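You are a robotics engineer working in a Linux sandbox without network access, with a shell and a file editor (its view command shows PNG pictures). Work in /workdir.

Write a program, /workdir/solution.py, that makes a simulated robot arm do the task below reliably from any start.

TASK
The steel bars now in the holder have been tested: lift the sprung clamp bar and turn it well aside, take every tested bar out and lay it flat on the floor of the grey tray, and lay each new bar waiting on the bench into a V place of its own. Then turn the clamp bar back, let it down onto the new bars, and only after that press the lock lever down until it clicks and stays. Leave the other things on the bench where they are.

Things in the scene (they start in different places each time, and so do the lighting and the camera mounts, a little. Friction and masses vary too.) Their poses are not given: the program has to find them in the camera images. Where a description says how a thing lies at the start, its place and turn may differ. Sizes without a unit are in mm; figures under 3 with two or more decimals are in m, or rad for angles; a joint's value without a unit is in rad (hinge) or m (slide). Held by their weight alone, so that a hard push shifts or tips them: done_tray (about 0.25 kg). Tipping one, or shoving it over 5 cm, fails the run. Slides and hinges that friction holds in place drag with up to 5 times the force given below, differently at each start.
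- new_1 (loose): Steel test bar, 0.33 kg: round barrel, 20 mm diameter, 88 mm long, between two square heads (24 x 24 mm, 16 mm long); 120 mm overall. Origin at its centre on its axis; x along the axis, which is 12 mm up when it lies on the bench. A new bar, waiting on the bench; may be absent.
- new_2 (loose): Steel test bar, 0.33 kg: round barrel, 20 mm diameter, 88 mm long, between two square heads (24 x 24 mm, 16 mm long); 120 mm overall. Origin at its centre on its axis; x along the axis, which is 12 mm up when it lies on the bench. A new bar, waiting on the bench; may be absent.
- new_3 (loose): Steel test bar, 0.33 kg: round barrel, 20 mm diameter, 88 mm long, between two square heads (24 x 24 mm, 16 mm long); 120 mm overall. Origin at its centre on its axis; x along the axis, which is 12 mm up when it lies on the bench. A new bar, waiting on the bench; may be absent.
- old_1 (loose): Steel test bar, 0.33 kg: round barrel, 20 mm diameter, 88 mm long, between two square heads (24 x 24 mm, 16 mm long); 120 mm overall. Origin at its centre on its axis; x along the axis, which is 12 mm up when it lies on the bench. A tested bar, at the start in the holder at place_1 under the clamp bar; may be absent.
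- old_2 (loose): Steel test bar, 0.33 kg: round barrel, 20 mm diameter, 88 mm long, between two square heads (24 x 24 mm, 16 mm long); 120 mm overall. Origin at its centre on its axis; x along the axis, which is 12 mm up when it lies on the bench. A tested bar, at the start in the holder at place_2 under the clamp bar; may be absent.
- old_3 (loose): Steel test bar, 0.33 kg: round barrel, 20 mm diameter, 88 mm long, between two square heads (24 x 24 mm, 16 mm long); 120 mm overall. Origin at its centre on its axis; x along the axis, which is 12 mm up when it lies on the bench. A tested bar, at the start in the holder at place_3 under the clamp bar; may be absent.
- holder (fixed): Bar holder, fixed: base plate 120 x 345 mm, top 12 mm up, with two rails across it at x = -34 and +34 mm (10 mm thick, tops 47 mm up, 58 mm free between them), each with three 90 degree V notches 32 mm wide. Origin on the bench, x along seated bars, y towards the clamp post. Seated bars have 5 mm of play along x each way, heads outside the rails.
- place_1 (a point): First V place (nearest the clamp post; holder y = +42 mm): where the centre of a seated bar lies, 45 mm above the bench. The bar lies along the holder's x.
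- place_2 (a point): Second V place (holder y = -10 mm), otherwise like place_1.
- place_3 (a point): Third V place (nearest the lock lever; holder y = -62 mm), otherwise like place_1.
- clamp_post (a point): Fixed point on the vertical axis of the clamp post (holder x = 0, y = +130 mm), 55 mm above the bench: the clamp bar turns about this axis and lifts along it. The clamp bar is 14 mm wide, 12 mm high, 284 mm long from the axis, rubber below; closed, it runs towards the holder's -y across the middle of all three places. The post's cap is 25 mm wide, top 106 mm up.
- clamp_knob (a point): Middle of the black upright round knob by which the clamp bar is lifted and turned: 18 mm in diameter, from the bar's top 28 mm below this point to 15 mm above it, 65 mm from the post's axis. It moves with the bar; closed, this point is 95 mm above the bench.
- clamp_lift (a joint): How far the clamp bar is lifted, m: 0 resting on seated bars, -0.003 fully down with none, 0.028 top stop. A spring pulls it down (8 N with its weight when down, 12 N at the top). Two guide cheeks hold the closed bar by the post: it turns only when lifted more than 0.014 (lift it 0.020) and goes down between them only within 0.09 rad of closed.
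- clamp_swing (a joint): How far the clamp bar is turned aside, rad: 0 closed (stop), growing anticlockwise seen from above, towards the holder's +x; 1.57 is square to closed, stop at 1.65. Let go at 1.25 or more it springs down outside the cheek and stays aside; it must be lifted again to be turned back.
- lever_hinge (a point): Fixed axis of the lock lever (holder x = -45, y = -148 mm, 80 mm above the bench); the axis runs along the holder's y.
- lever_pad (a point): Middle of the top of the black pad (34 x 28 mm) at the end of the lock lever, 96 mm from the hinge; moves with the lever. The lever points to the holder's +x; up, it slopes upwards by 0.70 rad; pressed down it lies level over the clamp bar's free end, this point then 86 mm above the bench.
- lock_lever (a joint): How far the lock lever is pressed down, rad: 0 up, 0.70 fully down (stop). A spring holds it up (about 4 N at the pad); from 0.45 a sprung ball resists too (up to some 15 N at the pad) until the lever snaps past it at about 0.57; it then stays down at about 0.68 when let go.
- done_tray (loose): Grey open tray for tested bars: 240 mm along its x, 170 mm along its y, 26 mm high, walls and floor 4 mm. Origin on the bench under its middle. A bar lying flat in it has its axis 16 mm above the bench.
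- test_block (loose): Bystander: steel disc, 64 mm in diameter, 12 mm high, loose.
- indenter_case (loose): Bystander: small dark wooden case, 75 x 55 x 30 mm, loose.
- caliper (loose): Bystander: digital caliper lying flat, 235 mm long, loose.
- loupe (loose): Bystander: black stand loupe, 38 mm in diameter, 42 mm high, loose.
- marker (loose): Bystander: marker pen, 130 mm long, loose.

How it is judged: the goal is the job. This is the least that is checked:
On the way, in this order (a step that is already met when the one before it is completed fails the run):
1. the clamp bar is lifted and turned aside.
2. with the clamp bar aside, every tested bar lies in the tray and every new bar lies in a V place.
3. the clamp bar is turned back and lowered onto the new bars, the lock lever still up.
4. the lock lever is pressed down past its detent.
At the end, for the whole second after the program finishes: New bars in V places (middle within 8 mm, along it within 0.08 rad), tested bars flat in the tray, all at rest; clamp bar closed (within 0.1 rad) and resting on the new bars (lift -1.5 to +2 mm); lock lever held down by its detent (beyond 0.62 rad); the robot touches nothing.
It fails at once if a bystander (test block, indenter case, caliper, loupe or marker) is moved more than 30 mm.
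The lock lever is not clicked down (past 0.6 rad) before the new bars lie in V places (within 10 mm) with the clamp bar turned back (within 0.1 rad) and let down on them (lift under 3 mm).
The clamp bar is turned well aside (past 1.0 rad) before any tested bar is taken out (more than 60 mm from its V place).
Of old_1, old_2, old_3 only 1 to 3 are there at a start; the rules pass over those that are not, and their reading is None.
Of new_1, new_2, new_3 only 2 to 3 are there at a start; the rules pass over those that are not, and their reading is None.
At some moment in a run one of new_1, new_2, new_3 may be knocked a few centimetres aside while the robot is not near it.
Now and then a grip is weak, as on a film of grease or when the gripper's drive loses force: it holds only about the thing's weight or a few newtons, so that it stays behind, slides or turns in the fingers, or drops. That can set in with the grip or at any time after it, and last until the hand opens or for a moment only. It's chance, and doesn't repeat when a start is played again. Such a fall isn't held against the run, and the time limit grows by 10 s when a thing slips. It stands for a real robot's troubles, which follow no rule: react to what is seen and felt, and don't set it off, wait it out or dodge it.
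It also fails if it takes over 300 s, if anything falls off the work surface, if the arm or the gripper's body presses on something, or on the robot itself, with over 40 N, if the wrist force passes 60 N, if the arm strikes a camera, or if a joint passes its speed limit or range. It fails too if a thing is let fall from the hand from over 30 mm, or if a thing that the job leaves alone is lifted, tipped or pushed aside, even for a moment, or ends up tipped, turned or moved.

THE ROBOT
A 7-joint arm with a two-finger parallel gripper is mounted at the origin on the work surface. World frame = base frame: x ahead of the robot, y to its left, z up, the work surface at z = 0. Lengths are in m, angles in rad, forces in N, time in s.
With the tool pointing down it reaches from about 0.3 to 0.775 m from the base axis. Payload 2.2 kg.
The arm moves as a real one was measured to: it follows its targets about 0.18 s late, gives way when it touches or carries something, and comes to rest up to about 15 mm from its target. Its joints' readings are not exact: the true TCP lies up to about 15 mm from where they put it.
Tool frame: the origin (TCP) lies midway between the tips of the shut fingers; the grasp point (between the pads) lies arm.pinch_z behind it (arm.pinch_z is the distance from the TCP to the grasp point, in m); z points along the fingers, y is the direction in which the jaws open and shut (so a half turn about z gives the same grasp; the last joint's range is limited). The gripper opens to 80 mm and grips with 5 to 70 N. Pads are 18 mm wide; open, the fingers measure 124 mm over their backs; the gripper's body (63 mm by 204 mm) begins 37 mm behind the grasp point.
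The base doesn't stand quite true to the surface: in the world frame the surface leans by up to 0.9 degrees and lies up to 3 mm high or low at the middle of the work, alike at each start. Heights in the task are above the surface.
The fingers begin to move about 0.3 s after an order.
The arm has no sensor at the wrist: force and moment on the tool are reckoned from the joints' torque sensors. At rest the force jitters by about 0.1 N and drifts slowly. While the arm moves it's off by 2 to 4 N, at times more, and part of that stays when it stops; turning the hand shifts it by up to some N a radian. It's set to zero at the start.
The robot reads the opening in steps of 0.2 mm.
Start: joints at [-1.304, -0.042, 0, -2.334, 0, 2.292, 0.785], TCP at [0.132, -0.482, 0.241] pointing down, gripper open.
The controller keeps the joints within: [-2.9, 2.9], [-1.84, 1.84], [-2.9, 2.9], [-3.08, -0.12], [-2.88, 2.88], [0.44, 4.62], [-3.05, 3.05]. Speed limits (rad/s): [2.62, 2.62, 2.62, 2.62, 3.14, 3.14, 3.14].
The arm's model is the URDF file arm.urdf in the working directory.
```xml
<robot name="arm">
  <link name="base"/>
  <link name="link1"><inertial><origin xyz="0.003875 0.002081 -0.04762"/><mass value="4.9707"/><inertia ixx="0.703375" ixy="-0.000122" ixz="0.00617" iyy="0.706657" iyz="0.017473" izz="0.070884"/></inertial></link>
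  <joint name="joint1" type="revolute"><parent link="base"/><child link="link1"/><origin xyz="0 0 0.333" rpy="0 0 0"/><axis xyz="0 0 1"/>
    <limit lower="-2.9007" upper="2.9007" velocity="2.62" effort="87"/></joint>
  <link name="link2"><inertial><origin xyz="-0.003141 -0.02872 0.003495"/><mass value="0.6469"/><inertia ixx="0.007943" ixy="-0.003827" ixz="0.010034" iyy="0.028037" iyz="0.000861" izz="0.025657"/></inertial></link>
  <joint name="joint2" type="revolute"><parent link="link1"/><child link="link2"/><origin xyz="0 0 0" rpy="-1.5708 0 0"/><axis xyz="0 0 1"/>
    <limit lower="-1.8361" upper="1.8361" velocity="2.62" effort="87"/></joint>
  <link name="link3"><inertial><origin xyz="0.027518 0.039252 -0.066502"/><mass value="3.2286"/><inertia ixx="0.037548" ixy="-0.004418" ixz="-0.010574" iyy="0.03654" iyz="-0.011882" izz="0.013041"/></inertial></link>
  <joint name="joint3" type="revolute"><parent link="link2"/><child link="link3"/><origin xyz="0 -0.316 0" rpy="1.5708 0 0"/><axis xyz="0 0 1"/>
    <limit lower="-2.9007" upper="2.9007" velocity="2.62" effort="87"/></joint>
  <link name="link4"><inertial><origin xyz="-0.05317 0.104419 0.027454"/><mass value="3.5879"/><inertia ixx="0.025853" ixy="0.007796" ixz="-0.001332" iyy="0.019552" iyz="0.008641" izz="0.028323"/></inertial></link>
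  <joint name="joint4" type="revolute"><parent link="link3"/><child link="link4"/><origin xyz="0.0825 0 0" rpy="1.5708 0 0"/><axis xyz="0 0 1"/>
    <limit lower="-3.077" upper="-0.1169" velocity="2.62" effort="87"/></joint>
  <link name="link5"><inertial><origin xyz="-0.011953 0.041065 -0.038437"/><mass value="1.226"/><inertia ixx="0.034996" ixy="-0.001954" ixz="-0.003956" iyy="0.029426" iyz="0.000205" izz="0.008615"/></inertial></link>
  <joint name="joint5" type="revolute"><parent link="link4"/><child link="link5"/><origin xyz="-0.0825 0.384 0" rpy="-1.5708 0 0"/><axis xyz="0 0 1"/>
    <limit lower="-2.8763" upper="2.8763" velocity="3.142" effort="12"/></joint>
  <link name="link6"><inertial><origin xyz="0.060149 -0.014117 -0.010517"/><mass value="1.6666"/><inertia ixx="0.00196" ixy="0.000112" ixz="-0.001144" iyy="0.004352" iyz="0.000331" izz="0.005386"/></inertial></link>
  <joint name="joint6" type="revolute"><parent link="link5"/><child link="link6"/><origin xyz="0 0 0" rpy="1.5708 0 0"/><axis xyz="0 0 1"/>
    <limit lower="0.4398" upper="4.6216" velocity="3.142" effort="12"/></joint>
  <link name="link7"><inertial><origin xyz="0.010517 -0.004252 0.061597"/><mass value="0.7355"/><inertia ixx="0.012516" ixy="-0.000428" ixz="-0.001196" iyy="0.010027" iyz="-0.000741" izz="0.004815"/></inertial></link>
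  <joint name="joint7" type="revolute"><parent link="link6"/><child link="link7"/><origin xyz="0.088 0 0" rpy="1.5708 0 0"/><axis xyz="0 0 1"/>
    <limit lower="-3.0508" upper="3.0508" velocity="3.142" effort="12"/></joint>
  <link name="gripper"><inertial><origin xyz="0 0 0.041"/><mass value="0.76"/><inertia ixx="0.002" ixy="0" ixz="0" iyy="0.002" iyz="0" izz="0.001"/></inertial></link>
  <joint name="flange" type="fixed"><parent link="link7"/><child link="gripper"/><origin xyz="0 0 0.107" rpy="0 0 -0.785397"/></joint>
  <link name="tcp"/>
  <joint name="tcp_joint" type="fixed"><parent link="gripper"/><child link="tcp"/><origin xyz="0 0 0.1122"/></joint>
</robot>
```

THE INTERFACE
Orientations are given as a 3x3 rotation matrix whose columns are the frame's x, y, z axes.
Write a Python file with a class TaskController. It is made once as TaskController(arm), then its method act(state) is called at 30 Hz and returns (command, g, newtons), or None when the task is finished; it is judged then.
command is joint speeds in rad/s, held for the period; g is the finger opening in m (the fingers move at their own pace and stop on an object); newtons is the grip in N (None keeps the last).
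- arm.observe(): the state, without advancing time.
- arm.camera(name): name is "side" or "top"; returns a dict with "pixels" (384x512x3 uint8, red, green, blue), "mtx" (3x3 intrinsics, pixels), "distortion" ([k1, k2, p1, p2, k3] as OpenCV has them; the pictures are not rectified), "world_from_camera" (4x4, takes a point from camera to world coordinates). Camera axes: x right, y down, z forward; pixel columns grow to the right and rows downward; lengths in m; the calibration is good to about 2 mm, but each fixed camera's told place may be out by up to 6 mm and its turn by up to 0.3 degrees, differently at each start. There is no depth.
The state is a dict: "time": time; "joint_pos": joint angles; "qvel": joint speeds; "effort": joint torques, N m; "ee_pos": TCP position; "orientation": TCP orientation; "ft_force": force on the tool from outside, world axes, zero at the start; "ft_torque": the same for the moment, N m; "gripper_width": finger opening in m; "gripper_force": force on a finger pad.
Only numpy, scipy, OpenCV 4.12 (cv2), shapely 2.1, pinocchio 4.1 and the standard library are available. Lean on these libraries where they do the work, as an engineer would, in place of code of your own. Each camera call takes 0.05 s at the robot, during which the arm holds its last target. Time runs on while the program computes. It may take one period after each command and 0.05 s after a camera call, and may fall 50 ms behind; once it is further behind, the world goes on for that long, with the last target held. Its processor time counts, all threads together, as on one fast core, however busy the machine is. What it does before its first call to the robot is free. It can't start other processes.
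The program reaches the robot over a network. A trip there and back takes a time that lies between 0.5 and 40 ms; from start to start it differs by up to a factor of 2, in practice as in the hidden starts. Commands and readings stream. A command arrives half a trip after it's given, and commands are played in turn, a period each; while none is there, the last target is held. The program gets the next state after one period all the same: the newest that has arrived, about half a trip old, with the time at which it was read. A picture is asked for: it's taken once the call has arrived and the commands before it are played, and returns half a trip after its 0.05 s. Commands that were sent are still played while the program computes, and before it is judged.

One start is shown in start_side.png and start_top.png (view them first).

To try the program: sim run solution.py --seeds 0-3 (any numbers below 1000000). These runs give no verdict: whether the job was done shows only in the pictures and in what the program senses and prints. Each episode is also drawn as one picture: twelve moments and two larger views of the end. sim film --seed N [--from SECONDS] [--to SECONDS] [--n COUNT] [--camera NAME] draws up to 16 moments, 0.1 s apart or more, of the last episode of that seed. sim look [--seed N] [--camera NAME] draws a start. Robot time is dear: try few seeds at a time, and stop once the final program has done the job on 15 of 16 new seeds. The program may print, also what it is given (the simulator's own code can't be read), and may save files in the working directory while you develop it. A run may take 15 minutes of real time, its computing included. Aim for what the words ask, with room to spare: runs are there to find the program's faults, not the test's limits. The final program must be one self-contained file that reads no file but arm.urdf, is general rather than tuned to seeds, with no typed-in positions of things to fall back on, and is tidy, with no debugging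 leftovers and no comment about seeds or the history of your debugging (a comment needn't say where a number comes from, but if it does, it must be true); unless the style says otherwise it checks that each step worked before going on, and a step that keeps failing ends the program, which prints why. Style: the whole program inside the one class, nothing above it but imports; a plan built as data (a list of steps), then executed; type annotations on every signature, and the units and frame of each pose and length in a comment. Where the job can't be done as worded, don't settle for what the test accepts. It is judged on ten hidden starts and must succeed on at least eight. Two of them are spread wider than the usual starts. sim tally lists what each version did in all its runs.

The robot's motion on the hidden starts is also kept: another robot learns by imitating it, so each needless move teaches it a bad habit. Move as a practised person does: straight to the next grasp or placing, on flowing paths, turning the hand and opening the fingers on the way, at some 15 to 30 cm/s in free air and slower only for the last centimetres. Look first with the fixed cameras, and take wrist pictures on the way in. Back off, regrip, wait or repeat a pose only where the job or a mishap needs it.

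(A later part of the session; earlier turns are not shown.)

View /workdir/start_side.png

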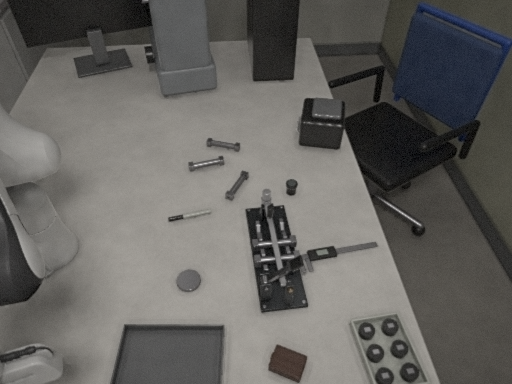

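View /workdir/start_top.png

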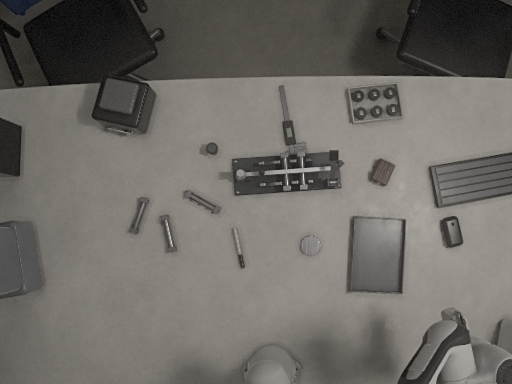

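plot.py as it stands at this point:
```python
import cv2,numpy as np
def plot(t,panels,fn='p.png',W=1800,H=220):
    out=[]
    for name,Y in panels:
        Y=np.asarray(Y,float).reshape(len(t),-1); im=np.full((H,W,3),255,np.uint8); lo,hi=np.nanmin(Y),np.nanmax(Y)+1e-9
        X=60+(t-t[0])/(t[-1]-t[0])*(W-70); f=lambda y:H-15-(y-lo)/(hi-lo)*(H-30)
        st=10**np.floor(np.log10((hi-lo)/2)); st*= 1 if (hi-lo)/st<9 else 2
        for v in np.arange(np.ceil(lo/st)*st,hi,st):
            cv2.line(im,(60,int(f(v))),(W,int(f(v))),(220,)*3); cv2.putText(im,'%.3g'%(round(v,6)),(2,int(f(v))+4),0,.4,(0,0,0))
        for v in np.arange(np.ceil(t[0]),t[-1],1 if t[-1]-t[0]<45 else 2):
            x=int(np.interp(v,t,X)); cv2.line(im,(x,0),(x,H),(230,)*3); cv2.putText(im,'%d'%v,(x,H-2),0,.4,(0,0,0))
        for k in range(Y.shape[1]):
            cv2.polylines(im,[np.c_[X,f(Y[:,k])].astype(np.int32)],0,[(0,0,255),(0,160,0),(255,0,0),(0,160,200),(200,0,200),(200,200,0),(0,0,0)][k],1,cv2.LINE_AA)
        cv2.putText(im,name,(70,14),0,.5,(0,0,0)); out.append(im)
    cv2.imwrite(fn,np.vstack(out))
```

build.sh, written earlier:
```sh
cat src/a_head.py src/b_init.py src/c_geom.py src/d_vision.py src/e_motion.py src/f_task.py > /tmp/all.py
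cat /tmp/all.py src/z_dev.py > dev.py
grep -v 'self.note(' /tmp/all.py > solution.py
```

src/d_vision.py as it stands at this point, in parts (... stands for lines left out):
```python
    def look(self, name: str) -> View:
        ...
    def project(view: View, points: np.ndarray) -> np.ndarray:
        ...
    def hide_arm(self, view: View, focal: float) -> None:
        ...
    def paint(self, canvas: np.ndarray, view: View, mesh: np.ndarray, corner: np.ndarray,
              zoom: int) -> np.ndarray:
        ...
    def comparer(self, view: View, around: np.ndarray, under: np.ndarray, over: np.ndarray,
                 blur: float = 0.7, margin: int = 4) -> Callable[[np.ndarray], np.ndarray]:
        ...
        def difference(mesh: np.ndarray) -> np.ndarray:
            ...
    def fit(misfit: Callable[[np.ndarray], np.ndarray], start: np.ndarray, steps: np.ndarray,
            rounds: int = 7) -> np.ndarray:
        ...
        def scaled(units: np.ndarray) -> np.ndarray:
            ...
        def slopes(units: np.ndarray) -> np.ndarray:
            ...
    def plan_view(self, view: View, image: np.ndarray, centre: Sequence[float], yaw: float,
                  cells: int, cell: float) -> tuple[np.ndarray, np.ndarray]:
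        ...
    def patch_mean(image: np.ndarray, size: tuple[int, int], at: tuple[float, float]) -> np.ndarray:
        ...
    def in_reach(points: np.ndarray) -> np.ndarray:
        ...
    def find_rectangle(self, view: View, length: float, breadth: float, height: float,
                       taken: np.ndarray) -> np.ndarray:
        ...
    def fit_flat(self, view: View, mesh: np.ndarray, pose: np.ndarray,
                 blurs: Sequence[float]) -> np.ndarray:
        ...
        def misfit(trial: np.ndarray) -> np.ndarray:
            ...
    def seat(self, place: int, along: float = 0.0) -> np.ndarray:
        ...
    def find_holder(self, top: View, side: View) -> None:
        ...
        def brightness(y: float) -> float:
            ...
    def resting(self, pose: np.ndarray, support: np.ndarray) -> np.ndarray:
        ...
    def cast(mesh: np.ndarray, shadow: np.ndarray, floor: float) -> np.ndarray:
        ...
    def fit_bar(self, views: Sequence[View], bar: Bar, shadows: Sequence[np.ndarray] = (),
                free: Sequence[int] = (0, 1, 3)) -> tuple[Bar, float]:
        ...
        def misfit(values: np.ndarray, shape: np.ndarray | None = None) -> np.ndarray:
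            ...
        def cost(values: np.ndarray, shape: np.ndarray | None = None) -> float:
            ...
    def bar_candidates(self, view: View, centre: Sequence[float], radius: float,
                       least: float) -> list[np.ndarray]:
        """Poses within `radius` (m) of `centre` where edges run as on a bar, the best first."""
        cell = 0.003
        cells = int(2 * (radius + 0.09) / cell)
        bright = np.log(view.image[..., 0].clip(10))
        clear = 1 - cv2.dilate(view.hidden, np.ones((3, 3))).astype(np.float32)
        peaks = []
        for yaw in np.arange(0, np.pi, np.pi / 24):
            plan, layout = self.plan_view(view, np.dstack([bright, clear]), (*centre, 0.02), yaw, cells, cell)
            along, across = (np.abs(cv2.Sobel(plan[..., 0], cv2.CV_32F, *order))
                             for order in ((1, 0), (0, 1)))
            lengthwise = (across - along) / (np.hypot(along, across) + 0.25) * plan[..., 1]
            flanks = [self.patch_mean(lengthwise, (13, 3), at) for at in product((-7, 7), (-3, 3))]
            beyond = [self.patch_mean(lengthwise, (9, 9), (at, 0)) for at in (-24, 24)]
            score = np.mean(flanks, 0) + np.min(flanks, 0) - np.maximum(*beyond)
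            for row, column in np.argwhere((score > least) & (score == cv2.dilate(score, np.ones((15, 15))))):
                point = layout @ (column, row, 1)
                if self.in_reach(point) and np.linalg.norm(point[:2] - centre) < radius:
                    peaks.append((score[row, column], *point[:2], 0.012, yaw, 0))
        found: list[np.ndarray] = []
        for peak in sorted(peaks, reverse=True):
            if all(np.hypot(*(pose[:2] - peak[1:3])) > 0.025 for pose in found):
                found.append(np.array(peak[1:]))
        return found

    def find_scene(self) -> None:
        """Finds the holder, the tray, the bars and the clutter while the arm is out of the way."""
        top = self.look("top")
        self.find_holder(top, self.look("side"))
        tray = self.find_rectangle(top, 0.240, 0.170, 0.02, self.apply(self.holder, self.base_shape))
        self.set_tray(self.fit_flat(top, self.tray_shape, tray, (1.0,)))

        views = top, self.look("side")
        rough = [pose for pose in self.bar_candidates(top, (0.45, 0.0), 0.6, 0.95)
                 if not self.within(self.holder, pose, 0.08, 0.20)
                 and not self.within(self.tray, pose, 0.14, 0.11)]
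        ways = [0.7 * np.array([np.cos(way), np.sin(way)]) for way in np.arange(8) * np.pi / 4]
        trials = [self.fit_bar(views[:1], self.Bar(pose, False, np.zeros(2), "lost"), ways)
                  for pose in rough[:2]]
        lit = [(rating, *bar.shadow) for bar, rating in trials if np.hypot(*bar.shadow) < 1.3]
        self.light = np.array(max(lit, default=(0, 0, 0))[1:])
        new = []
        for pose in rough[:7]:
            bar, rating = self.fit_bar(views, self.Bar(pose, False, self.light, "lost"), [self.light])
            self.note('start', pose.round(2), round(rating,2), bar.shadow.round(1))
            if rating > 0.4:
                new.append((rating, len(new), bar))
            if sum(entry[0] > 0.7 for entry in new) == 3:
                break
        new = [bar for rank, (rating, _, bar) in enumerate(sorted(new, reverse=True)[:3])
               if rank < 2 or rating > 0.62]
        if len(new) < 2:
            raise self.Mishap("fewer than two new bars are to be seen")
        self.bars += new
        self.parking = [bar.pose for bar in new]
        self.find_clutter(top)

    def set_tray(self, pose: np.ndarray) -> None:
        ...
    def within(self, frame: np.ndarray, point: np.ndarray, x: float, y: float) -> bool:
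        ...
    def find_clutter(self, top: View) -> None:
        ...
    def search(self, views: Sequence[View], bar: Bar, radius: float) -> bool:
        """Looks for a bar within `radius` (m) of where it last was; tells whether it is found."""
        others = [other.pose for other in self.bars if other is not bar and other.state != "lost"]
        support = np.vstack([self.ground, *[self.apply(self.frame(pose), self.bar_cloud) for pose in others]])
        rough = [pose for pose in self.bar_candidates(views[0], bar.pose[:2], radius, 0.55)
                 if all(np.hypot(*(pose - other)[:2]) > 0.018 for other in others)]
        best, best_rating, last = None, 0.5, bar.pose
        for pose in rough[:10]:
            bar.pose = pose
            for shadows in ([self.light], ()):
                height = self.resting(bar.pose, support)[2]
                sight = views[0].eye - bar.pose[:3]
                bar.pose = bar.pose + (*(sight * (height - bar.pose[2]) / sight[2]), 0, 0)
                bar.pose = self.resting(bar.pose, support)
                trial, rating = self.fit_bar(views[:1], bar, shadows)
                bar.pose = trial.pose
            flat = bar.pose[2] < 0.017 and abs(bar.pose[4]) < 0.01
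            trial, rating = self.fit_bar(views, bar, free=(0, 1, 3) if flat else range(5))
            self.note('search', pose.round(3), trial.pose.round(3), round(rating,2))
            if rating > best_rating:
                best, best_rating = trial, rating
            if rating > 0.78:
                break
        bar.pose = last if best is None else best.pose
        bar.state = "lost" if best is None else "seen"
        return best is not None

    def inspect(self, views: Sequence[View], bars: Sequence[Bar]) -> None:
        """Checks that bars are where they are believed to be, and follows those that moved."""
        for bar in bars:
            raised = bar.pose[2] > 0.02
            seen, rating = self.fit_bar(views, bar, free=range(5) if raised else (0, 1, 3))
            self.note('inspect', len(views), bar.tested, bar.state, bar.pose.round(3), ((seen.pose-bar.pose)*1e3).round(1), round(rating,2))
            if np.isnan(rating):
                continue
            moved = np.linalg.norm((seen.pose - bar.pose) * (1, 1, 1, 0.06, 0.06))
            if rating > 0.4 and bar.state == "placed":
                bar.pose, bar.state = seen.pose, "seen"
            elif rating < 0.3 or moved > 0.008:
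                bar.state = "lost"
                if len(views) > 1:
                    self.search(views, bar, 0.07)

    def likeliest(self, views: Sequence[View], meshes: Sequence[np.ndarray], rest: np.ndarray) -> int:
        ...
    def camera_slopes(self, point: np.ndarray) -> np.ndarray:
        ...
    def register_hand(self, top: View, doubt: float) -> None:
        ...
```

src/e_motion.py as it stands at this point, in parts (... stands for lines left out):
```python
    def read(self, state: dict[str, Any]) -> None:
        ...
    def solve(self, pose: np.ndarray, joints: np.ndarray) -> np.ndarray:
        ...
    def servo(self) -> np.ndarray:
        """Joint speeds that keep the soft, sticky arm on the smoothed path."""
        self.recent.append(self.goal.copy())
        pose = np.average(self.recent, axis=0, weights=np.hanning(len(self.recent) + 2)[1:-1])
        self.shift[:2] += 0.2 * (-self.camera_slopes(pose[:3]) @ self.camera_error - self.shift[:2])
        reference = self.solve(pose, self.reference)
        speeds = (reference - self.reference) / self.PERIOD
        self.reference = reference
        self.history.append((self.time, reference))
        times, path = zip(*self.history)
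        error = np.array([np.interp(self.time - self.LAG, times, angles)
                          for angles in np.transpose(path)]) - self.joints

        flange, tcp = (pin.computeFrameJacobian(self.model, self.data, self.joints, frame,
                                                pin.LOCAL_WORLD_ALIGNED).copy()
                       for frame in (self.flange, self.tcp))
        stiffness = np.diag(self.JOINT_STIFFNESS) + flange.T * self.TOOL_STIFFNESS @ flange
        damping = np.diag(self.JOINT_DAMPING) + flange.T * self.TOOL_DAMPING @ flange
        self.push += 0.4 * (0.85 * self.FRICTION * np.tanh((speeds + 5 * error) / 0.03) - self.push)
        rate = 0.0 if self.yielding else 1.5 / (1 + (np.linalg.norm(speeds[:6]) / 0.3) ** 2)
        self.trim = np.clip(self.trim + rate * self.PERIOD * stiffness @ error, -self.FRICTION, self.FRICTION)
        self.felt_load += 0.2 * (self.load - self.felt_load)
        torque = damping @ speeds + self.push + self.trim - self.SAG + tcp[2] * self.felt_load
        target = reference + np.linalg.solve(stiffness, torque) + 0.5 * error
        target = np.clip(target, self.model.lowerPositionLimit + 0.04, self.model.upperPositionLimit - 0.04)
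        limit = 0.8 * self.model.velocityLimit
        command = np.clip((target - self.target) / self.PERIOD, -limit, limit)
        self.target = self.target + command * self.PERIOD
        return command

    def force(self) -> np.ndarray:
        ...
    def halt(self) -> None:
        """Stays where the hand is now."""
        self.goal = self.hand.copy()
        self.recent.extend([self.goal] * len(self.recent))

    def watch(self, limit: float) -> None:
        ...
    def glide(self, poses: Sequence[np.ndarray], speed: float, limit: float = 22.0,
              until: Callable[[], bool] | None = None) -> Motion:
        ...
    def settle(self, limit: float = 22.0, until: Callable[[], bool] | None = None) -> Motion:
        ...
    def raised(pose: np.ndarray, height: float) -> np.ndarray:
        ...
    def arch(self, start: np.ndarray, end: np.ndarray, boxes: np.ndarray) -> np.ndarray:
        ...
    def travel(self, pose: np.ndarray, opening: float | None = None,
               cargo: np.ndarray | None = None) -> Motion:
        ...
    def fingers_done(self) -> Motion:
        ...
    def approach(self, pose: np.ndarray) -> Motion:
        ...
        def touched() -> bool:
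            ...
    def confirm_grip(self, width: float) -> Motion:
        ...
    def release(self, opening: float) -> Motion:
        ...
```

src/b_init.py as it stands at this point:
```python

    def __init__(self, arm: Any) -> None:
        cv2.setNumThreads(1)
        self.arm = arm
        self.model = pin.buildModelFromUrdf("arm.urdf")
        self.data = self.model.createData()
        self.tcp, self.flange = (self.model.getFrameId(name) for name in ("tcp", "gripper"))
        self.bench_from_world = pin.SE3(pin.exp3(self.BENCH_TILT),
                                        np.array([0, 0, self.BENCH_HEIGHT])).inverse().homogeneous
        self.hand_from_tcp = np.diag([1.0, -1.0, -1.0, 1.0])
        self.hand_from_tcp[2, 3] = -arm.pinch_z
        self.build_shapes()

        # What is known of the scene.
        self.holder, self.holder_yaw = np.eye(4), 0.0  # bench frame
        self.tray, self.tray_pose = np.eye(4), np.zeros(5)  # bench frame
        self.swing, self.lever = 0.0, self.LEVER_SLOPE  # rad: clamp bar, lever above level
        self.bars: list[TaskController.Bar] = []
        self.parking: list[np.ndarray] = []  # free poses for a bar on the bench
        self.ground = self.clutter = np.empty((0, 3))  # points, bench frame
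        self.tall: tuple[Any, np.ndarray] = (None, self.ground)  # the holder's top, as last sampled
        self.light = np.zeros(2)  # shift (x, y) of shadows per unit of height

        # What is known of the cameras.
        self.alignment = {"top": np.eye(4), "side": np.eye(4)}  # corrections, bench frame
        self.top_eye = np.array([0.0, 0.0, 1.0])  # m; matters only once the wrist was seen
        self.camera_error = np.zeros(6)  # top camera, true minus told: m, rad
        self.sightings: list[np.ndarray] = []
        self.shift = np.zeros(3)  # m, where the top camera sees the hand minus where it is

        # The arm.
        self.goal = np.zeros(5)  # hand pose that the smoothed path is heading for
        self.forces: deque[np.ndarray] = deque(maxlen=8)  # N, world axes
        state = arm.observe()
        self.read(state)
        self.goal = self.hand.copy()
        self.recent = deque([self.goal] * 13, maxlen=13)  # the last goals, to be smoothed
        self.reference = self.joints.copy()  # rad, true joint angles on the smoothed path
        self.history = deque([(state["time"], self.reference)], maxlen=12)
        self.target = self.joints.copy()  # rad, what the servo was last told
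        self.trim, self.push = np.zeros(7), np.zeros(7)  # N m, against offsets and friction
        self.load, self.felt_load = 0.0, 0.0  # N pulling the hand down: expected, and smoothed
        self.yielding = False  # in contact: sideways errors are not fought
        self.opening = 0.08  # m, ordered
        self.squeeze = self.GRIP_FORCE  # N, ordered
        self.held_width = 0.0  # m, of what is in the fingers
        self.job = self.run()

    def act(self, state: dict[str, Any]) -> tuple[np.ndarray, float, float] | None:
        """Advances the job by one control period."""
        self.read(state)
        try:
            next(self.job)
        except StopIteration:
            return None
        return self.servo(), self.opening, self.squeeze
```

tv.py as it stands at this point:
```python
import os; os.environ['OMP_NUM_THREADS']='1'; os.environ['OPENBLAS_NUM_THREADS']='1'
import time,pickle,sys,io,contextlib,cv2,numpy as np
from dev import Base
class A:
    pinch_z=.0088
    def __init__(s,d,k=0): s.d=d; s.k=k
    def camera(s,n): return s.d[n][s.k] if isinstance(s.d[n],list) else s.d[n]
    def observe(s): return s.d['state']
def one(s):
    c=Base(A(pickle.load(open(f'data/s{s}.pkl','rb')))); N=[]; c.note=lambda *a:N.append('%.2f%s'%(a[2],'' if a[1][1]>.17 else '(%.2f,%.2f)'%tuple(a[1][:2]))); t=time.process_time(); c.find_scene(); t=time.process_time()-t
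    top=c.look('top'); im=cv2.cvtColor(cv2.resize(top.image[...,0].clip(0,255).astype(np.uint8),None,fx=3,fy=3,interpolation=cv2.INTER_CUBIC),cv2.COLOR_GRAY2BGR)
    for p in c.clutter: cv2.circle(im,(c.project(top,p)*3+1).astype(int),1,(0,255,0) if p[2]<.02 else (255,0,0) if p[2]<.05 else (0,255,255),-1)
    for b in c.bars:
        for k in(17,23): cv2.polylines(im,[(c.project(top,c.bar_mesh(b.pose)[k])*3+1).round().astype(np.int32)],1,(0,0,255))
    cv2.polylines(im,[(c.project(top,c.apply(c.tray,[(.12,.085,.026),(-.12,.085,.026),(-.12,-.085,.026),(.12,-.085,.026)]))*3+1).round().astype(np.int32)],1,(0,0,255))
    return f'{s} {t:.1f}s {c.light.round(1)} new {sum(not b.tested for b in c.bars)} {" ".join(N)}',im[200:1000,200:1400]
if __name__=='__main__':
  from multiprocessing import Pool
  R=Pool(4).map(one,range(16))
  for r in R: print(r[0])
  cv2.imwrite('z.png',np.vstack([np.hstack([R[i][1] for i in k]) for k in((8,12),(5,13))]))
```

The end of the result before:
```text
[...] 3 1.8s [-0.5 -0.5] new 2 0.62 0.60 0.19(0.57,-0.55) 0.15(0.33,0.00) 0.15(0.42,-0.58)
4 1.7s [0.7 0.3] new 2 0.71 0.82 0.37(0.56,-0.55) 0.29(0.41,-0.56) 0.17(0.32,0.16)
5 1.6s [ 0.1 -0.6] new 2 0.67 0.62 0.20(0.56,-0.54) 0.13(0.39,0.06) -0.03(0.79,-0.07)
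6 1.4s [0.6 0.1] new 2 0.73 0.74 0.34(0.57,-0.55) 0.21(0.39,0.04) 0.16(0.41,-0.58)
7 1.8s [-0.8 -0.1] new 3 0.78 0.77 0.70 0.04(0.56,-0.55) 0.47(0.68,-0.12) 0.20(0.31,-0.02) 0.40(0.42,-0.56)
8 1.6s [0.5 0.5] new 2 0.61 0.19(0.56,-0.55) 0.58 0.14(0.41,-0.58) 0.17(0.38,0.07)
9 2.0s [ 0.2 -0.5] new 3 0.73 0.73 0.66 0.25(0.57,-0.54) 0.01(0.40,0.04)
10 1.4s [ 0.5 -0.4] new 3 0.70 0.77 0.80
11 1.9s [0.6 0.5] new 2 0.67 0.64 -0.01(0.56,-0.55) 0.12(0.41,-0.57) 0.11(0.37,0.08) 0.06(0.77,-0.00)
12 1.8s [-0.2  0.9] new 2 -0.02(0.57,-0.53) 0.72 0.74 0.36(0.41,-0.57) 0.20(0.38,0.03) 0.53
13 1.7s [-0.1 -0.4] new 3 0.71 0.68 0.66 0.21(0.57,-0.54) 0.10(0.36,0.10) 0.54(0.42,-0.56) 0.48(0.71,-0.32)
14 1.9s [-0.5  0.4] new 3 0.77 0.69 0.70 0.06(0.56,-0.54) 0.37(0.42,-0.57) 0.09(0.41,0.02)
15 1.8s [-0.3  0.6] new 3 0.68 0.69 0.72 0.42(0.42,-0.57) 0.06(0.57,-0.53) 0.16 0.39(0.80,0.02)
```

```bash
cd /workdir; python - <<'E'
s=open('src/d_vision.py').read()
s=s.replace('''            for row, column in np.argwhere((score > least)''','''            score *= self.patch_mean(plan[..., 0], (37, 5), (0, 0)) > dimmest
            for row, column in np.argwhere((score > least)''')
s=s.replace('''        peaks = []
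''','''        dimmest = np.median(bright) + np.log(0.58)  # steel is never much darker than the bench
        peaks = []
''')
s=s.replace("if rating > 0.4:\n                new","if rating > 0.3:\n                new").replace("entry[0] > 0.7","entry[0] > 0.55").replace("rating > 0.62]","rating > 0.45]")
s=s.replace("None, 0.5, bar.pose","None, 0.35, bar.pose").replace("rating > 0.78","rating > 0.62").replace("rating > 0.4 and","rating > 0.25 and").replace("rating < 0.3 or","rating < 0.2 or")
open('src/d_vision.py','w').write(s)
E
sh build.sh; python tv.py; sim run dev.py --seeds 2
```

```text
0 1.6s [ 0.2 -0.5] new 2 0.65 0.70 0.09(0.39,0.07) 0.34(0.79,-0.04)
1 2.2s [ 0.7 -0.2] new 3 0.72 0.68 0.65
2 1.4s [-0.1 -0.6] new 3 0.61 0.75 0.72
3 2.3s [-0.5 -0.5] new 2 0.62 0.60 0.15(0.33,0.00) 0.31(0.41,-0.57)
4 1.9s [0.7 0.3] new 2 0.71 0.82 0.29(0.41,-0.56) 0.17(0.32,0.16)
5 1.7s [ 0.1 -0.6] new 2 0.67 0.62 0.13(0.39,0.06) -0.03(0.79,-0.07)
6 1.8s [0.6 0.1] new 2 0.73 0.74 0.21(0.39,0.04) 0.25(0.42,-0.56) 0.08(0.57,-0.53)
7 2.1s [-0.8 -0.1] new 3 0.78 0.77 0.70
8 1.6s [0.5 0.5] new 2 0.61 0.58 0.17(0.38,0.07)
9 2.1s [ 0.2 -0.5] new 3 0.73 0.73 0.66
10 1.7s [ 0.5 -0.4] new 3 0.70 0.77 0.80
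11 2.3s [0.6 0.5] new 2 0.67 0.64 0.11(0.37,0.08) 0.06(0.77,-0.00)
12 1.9s [-0.2  1. ] new 3 0.71 0.74 0.35(0.41,-0.55) 0.16(0.38,0.03) 0.04(0.57,-0.54) 0.56
13 2.0s [-0.1 -0.4] new 3 0.71 0.68 0.66
14 1.6s [-0.6  0.4] new 3 0.70 0.76 0.70
15 1.6s [-0.3  0.6] new 3 0.68 0.69 0.72
seed 2: ran (36.82 s, 2.91 s of it while the program computed)
  peaks (forces smoothed over 0.04 s; joint_speed as a share of its limit): {'wrist_N': 16.24, 'joint_speed': 0.5}
  printed:
    1.0 start [0.38 0.38 0.01 0.13 0.  ] 0.62 [-0.2 -0.5]
    1.0 start [0.62 0.29 0.01 1.31 0.  ] 0.75 [-0.2 -0.7]
    1.0 start [0.44 0.23 0.01 1.57 0.  ] 0.72 [-0.1 -0.7]
    1.0 STEP turn the clamp bar aside
    5.2 cap [0.639 0.039 0.394] [-8.1 -1.2] [-8.1 -1.2]
    6.0 cap [0.627 0.034 0.37 ] [-6.4 -1.3] [ 0.3 -0.4]
    6.0 inspect 2 False seen [0.623 0.292 0.012 1.222 0.   ] [-0.1  0.2  0.  -5.   0. ] 0.71
    6.0 inspect 2 False seen [0.441 0.234 0.012 1.547 0.   ] [-0.3  0.   0.   0.3  0. ] 0.71
    6.0 inspect 2 False seen [0.377 0.393 0.012 0.098 0.   ] [-0.6  0.1  0.   1.6  0. ] 0.66
    6.3 knob [ 2.1  0.1 -0.8 -5.9  1.6] 0.017113 [ 2.  -0.5 -1.2]
    8.3 turned 1.3831582038243813 [  -1.3   -8.1   27.  -137.3   -4.6] [  0.8  -0.2 -11.4]
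    9.2 down 1.5233045723875291 [ 1.4  1.   0.4  5.1 -7.1] [ 1.7  1.  -2. ]
    9.3 STEP lay a tested bar in the tray
    9.3 transfer [ 0.632  0.012  0.045 -0.162  0.   ] [ 0.531 -0.354  0.016 -1.554 -0.   ] -0.055 0.0 5.1
    11.8 cap [0.573 0.02  0.33 ] [-7.1 -1.1] [-0.7  0.2]
    11.8 inspect 2 False seen [0.623 0.292 0.012 1.222 0.   ] [-0.1  0.2  0.  -4.9  0. ] 0.73
    11.8 inspect 2 False seen [0.441 0.234 0.012 1.547 0.   ] [0.2 0.  0.  7.7 0. ] 0.62
    11.8 inspect 2 False seen [0.377 0.393 0.012 0.098 0.   ] [0. 0. 0. 0. 0.] 0.64
    12.0 grip [ 1.5 -0.1 -0.   1.   1.3] 0.023549999999999998
    15.2 lower False [-1.4  0.2  2.4  4.4 -0.1] [-6.4  2.9 16.3] -2.7 [1.46 1.84 0.07]
    15.3 cap [ 0.522 -0.302  0.303] [-6.5 -0.2] [0.4 0.9]
    15.4 inspect 2 False seen [0.623 0.292 0.012 1.222 0.   ] [0. 0. 0. 0. 0.] 0.75
    15.4 inspect 2 False seen [0.441 0.234 0.012 1.547 0.   ] [ 0.2  1.2  0.  -8.7  0. ] 0.7
    15.4 inspect 2 False seen [0.377 0.393 0.012 0.098 0.   ] [-0.1  0.2  0.   2.8  0. ] 0.59
    15.4 STEP lay a tested bar in the tray
    15.4 transfer [ 0.624 -0.039  0.045 -0.162  0.   ] [ 0.469 -0.355  0.016 -1.554 -0.   ] 0.0 0.0 1.9
    18.8 cap [ 0.616 -0.04   0.33 ] [-7.2 -0.9] [-0.5  0. ]
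    18.8 inspect 2 True placed [ 0.531 -0.354  0.016 -1.554 -0.   ] [-1.5 -0.   0.   2.5  0. ] 0.82
    18.8 inspect 2 False seen [0.623 0.292 0.012 1.222 0.   ] [ 0.1  0.1  0.  -4.1  0. ] 0.72
    18.8 inspect 2 False seen [0.441 0.234 0.012 1.547 0.   ] [-0.4  0.1  0.   2.1  0. ] 0.68
    18.8 inspect 2 False seen [0.377 0.393 0.012 0.098 0.   ] [0. 0. 0. 0. 0.] 0.56
    19.0 grip [-1.2  0.1 -0.2 -5.5  2.9] 0.01884
    22.5 lower False [ 0.2  0.8  0.5  9.6 -2.6] [-0.7 -0.8  2.8] -2.7 [0.29 0.12 0.12]
    22.7 cap [ 0.462 -0.353  0.301] [-6.2 -0.3] [0.3 0.1]
    22.8 inspect 2 False seen [0.623 0.292 0.012 1.222 0.   ] [0. 0. 0. 0. 0.] 0.76
    22.8 inspect 2 False seen [0.441 0.234 0.012 1.547 0.   ] [-0.2  0.   0.  -1.3  0. ] 0.72
    22.8 inspect 2 False seen [0.377 0.393 0.012 0.098 0.   ] [0. 0. 0. 0. 0.] 0.59
    22.8 STEP lay a tested bar in the tray
    22.8 transfer [ 0.615 -0.09   0.045 -0.162  0.   ] [ 0.593 -0.353  0.016  1.587  0.   ] 0.056 0.25 5.5
    26.2 cap [ 0.731 -0.112  0.319] [-7.3 -0.4] [-0.   0.2]
    26.3 inspect 2 True placed [ 0.469 -0.355  0.016 -1.554 -0.   ] [-0.2  2.5  0.  13.8  0. ] 0.7
    26.3 inspect 2 False seen [0.623 0.292 0.012 1.222 0.   ] [ 0.1 -0.   0.  -3.1  0. ] 0.68
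    26.3 inspect 2 False seen [0.441 0.234 0.012 1.547 0.   ] [-0.3 -0.   0.   0.1  0. ] 0.68
    26.3 inspect 2 False seen [0.377 0.393 0.012 0.098 0.   ] [-0.6  0.1  0.  -1.3  0. ] 0.52
    26.5 grip [-0.8  0.  -1.9 -2.9  1.7] 0.023549999999999998
    30.0 lower False [0.5 1.3 0.1 1.9 1. ] [-3.4  0.8  1.6] -2.1 [ 0.31  0.05 -0.04]
    30.1 cap [ 0.584 -0.226  0.29 ] [-6.6 -0.5] [ 0.2 -0.1]
    30.2 inspect 2 False seen [0.623 0.292 0.012 1.222 0.   ] [-0.1 -0.1  0.  -0.4  0. ] 0.75
    30.2 inspect 2 False seen [0.441 0.234 0.012 1.547 0.   ] [ 0.3  0.6  0.  -3.7  0. ] 0.72
    30.2 inspect 2 False seen [0.377 0.393 0.012 0.098 0.   ] [-0.3  0.3  0.   1.3  0. ] 0.63
    30.2 STEP seat a new bar
    30.2 transfer [0.623 0.292 0.012 1.222 0.   ] [ 0.624 -0.039  0.045 -0.162  0.   ] 0.0 0.0 1.3
    33.7 inspect 1 False seen [0.623 0.292 0.012 1.222 0.   ] [ 0.2 -0.6  0.   1.4  0. ] 0.7
    34.7 cap [0.614 0.291 0.297] [-6.7 -1.8] [ 0.4 -0.1]
    34.8 inspect 2 True placed [ 0.593 -0.353  0.016  1.587  0.   ] [-1.1  6.8  0.   4.9  0. ] 0.63
    34.8 inspect 2 False seen [0.441 0.234 0.012 1.547 0.   ] [0.1 0.1 0.  3.1 0. ] 0.6
    34.8 inspect 2 False seen [0.377 0.393 0.012 0.098 0.   ] [-0.2  0.2  0.  -3.   0. ] 0.7
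    35.0 grip [-0.3 -0.6  0.2  3.3  3.4] 0.01884
    Could not seat a new bar: it slipped out of the fingers.
seed 2 drawn, picture: /workdir/pics/film_39_2.png
1 run
```

```bash
cd /workdir; cat > pl.py <<'E'
import pickle,numpy as np,sys,glob,os
from plot import plot
f=sys.argv[3] if len(sys.argv)>3 else max(glob.glob('data/run_*'),key=os.path.getmtime)
log=pickle.load(open(f,'rb'))['log']; log=[l for l in log if float(sys.argv[1])<=l['time']<=float(sys.argv[2])]
A=lambda k:np.array([l[k] for l in log]); t=A('time'); h=A('hand'); r=A('ref')
rd=np.array([np.interp(t-.117,t,x) for x in r.T]).T
plot(t,[('z',np.c_[h[:,2],r[:,2]]),('speed',np.linalg.norm(np.gradient(h[:,:3],t,axis=0),axis=1)),('err mm',np.clip(1e3*(h-rd)[:,:3],-10,10)),('F',A('ft_force')),('T',A('ft_torque')),('w,padF',np.c_[A('g')*1e3,A('gripper_width')*1e3,A('gripper_force')]),('cmd',A('cmd')),('dt',np.r_[0,np.diff(t)].clip(0,.5))],H=200)
E
python pl.py 0 99
```

View /workdir/p.png

View /workdir/pics/film_39_2.png

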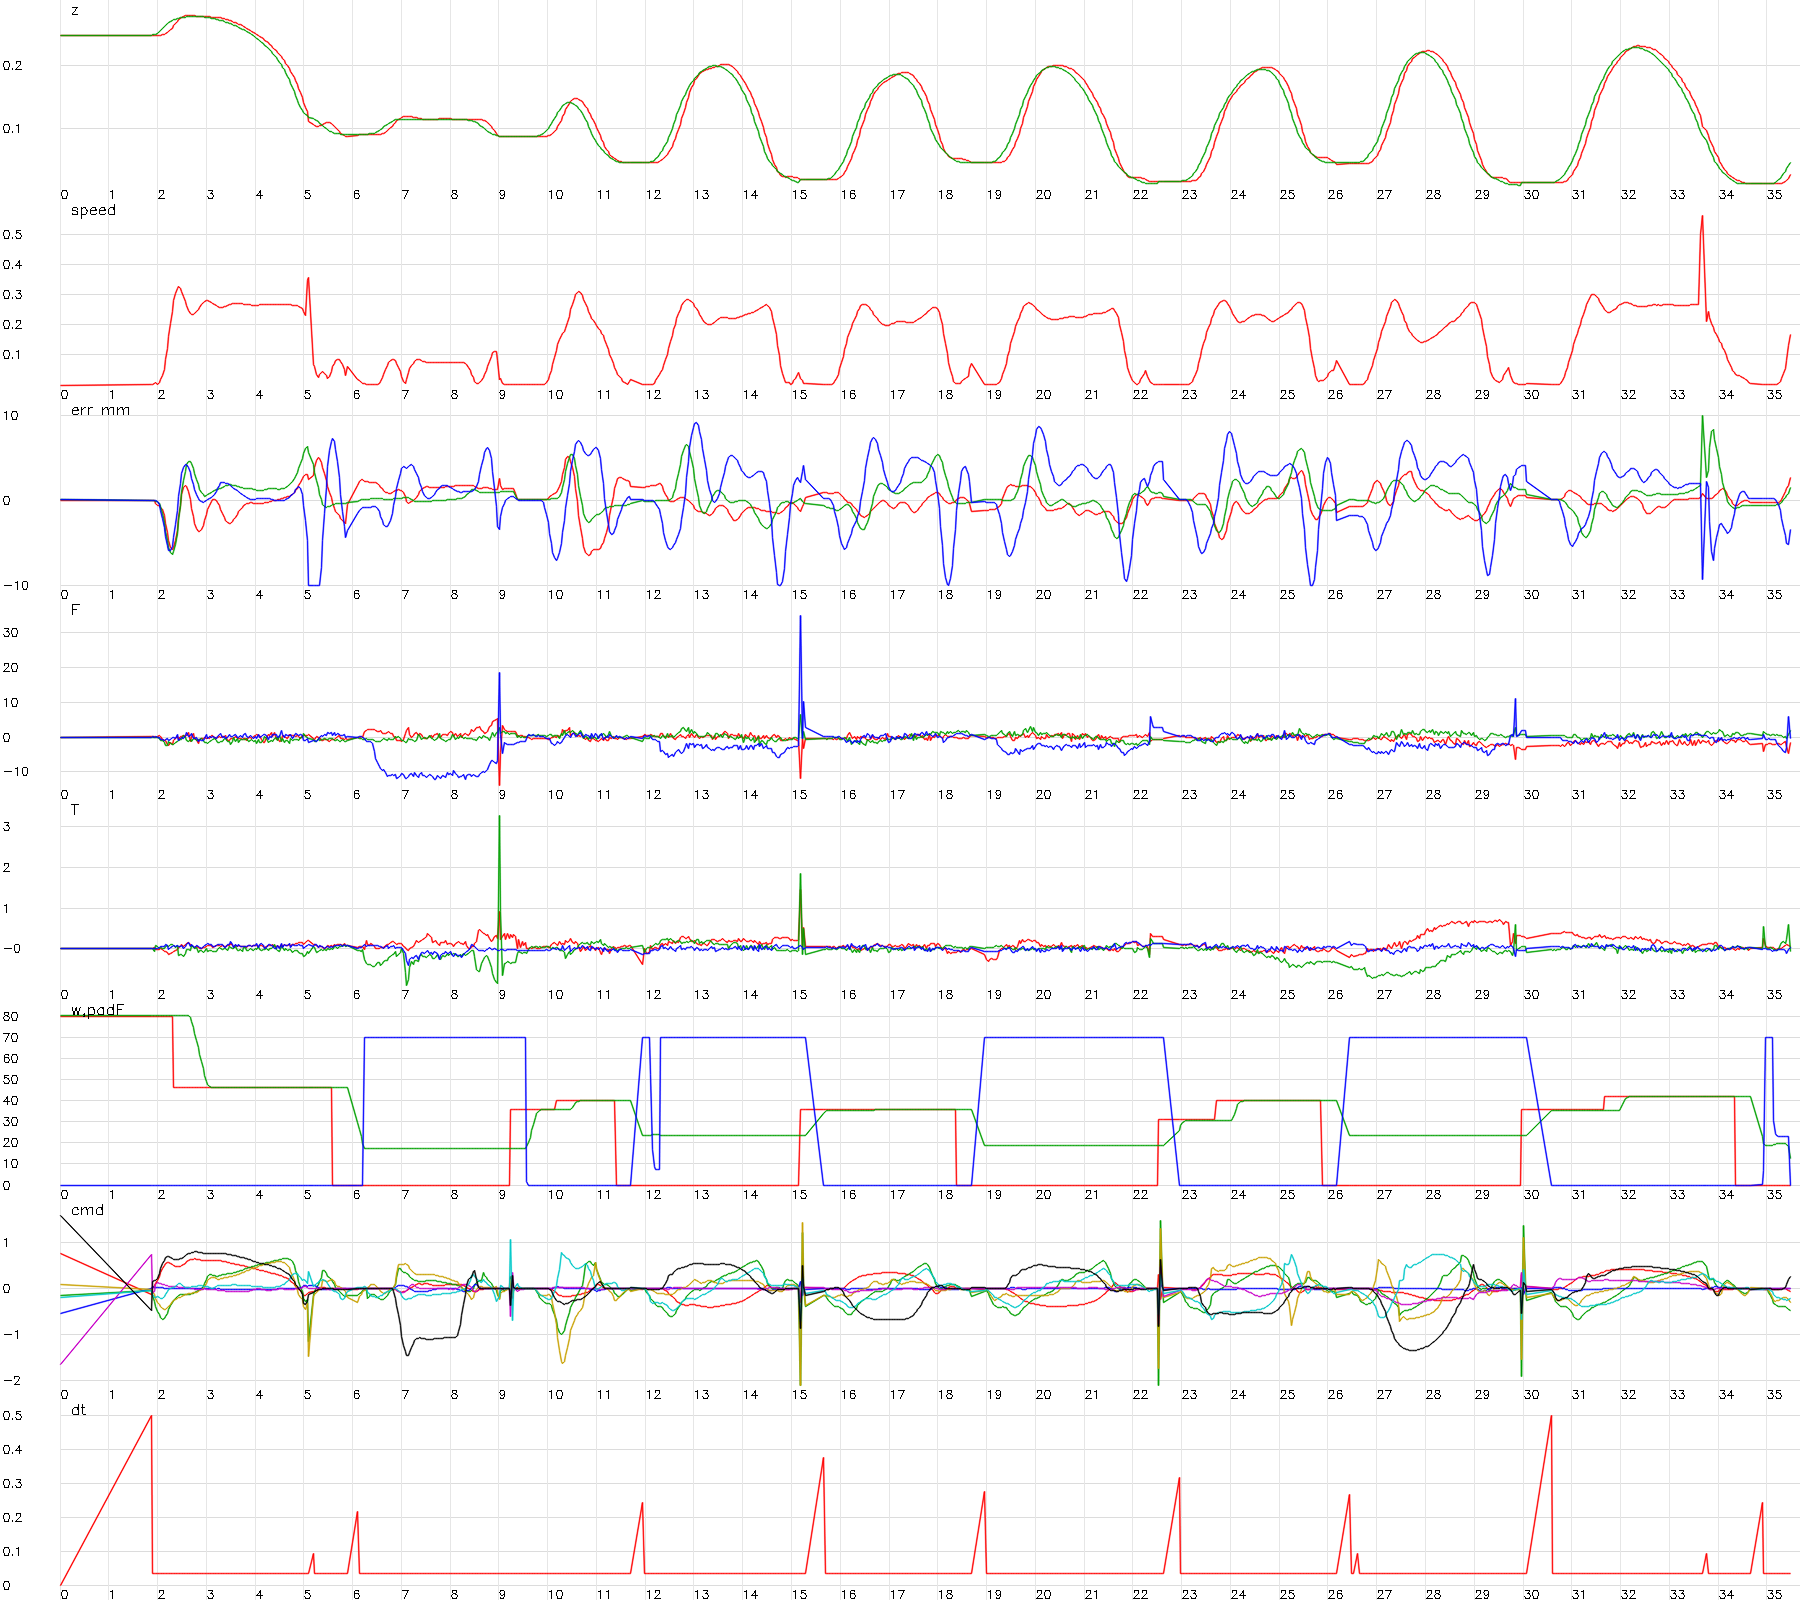

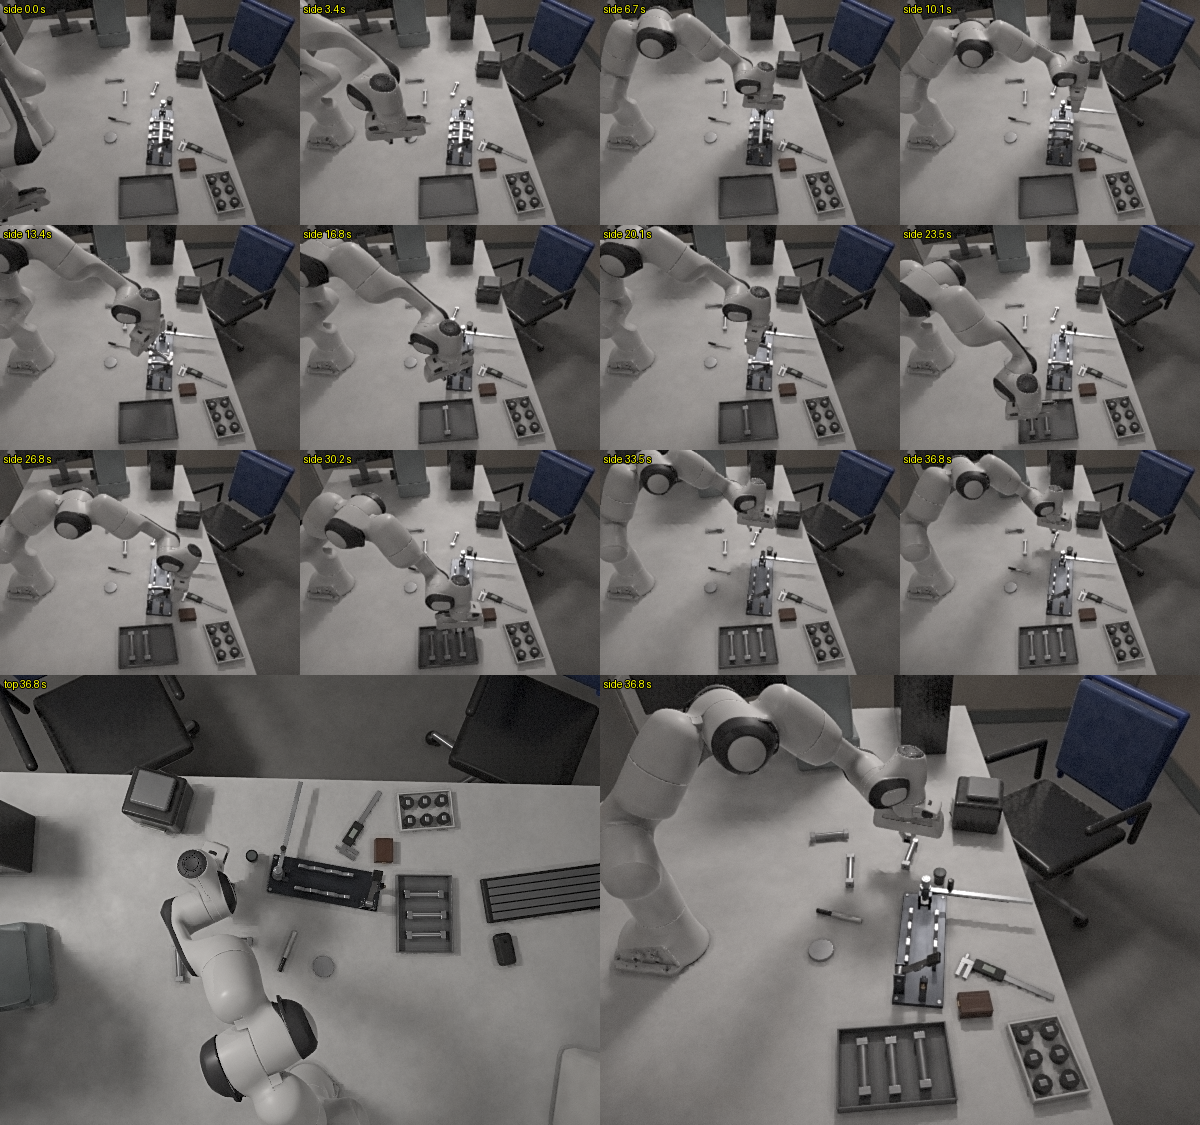

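```bash
cd /workdir; cp data/run_*.pkl data/first.pkl; python - <<'E'
s=open('src/e_motion.py').read()
a=s.index("        self.push += 0.4"); b=s.index("        target = np.clip(target")
s=s[:a]+'''        inertia = np.triu(pin.crba(self.model, self.data, self.joints))
        inertia = inertia + np.triu(inertia, 1).T + 0.05 * np.eye(7)
        sticking = G[0] * self.FRICTION * np.tanh((speeds + G[1] * error) / G[2])
        self.push += G[3] * (sticking - self.SAG + G[6] * inertia @ accelerations - self.push)
        rate = 0.0 if self.yielding else G[4] / (1 + (np.linalg.norm(speeds[:6]) / 0.3) ** 2)
        self.trim = np.clip(self.trim + rate * self.PERIOD * stiffness @ error, -self.FRICTION, self.FRICTION)
        self.felt_load += 0.2 * (self.load - self.felt_load)
        torque = damping @ speeds + self.push + self.trim + tcp[2] * self.felt_load
        target = reference + np.linalg.solve(stiffness, torque) + G[5] * error
'''+s[b:]
s=s.replace('''        speeds = (reference - self.reference) / self.PERIOD
        self.reference = reference
''','''        speeds = (reference - self.reference) / self.PERIOD
        accelerations = (speeds - self.speeds) / self.PERIOD
        self.reference, self.speeds = reference, speeds
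''').replace('''        self.recent.extend([self.goal] * len(self.recent))
''','''        self.recent.extend([self.goal] * len(self.recent))
        self.reference, self.speeds = self.solve(self.goal, self.reference), np.zeros(7)
''')
open('src/e_motion.py','w').write(s)
s=open('src/b_init.py').read()
s=s.replace("        self.history =","        self.speeds = np.zeros(7)  # rad/s, on that path\n        self.history =")
open('src/b_init.py','w').write(s)
E
sh build.sh; cat > ts.py <<'E'
import os; os.environ['OMP_NUM_THREADS']='1'; os.environ['OPENBLAS_NUM_THREADS']='1'
import pickle,numpy as np,dev,armsim
from tv import A
log=pickle.load(open('data/first.pkl','rb'))['log']; x=np.load('x.npy')
goals=[l['goal'] for l in log]
def run(a):
    G,dl=a; dev.G=G; c=dev.Base(A(dict(state=log[0]))); s=armsim.Sim(log[0]['joint_pos'],x); T=[0];Q=[s.q.copy()];H=[];R=[];C=[]
    for i,g in enumerate(goals):
        t=i/30; c.read(dict(log[0],time=t,joint_pos=s.q,qvel=s.v)); c.goal=g; v=c.servo(); T.append(t+1e-6);Q.append(Q[-1]+v/30);C.append(v)
        H.append(c.hand);R.append(np.average(c.recent,axis=0,weights=np.hanning(15)[1:-1]))
        q=np.array(Q[-10:]); s.step(np.array([np.interp(t+np.arange(3)/90+1/90-dl,T[-10:],q[:,j]) for j in range(7)]).T,1/90)
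    H=np.array(H);R=np.array(R);t=np.arange(len(H))/30; Rd=np.array([np.interp(t-.117,t,r) for r in R.T]).T; e=(H-Rd)*1e3; sp=np.linalg.norm(np.gradient(Rd[:,:3],axis=0),axis=1)*30
    n=np.linalg.norm(e[:,:3],axis=1)
    return f'{G} {dl} all {n.mean():.1f} max {n.max():.1f} slow {n[sp<.08].mean():.2f} {n[sp<.08].max():.1f} ang {abs(e[sp<.08,3:]).mean(0).round(1)} jerk {abs(np.diff(C,axis=0)).mean()*100:.2f}'
if __name__=='__main__':
    from multiprocessing import Pool
    b=[.85,5,.03,.6,1.5,.5,1]; L=[(b,.117),(b,.10),(b,.145)]
    for k,vs in enumerate([(.7,1),(2,10),(.015,.06),(.4,1),(.7,3),(0,.25,.8),(0,.8,1.2)]):
        for v in vs: L.append((b[:k]+[v]+b[k+1:],.117))
    for r in Pool(4).map(run,L): print(r)
E
python ts.py
```

```text
[0.85, 5, 0.03, 0.6, 1.5, 0.5, 1] 0.117 all 2.0 max 6.0 slow 1.69 5.4 ang [3.2 1.8] jerk 2.14
[0.85, 5, 0.03, 0.6, 1.5, 0.5, 1] 0.1 all 3.0 max 8.2 slow 1.61 4.4 ang [5.4 1.9] jerk 2.11
[0.85, 5, 0.03, 0.6, 1.5, 0.5, 1] 0.145 all 3.3 max 10.5 slow 2.51 7.1 ang [4.  1.7] jerk 2.21
[0.7, 5, 0.03, 0.6, 1.5, 0.5, 1] 0.117 all 2.2 max 6.0 slow 1.80 5.6 ang [3.7 2.1] jerk 2.00
[1, 5, 0.03, 0.6, 1.5, 0.5, 1] 0.117 all 2.1 max 6.3 slow 1.71 5.4 ang [2.8 1.6] jerk 2.32
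[0.85, 2, 0.03, 0.6, 1.5, 0.5, 1] 0.117 all 2.0 max 6.0 slow 1.79 5.3 ang [3.5 2.1] jerk 2.08
[0.85, 10, 0.03, 0.6, 1.5, 0.5, 1] 0.117 all 2.0 max 6.2 slow 1.74 6.2 ang [2.7 1.5] jerk 2.29
[0.85, 5, 0.015, 0.6, 1.5, 0.5, 1] 0.117 all 1.9 max 5.6 slow 1.65 5.4 ang [2.4 1.2] jerk 2.39
[0.85, 5, 0.06, 0.6, 1.5, 0.5, 1] 0.117 all 2.3 max 6.2 slow 1.91 5.9 ang [4.1 2.3] jerk 1.98
[0.85, 5, 0.03, 0.4, 1.5, 0.5, 1] 0.117 all 2.4 max 7.6 slow 2.15 6.7 ang [3.3 1.6] jerk 1.93
[0.85, 5, 0.03, 1, 1.5, 0.5, 1] 0.117 all 1.7 max 4.7 slow 1.33 3.3 ang [3.3 1.9] jerk 2.48
[0.85, 5, 0.03, 0.6, 0.7, 0.5, 1] 0.117 all 2.0 max 5.8 slow 1.66 5.0 ang [3.3 2. ] jerk 2.13
[0.85, 5, 0.03, 0.6, 3, 0.5, 1] 0.117 all 2.1 max 6.3 slow 1.94 6.3 ang [2.7 1.8] jerk 2.17
[0.85, 5, 0.03, 0.6, 1.5, 0, 1] 0.117 all 2.3 max 5.9 slow 1.64 4.7 ang [3.4 2. ] jerk 2.09
[0.85, 5, 0.03, 0.6, 1.5, 0.25, 1] 0.117 all 2.1 max 5.8 slow 1.69 4.7 ang [3.3 1.9] jerk 2.10
[0.85, 5, 0.03, 0.6, 1.5, 0.8, 1] 0.117 all 2.1 max 6.3 slow 2.00 6.1 ang [2.9 1.8] jerk 2.23
[0.85, 5, 0.03, 0.6, 1.5, 0.5, 0] 0.117 all 4.2 max 13.3 slow 3.24 13.3 ang [5.1 1.6] jerk 2.13
[0.85, 5, 0.03, 0.6, 1.5, 0.5, 0.8] 0.117 all 2.3 max 6.1 slow 1.89 5.9 ang [2.9 1.7] jerk 2.09
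[0.85, 5, 0.03, 0.6, 1.5, 0.5, 1.2] 0.117 all 2.1 max 6.7 slow 1.87 5.7 ang [3.  1.9] jerk 2.21
```

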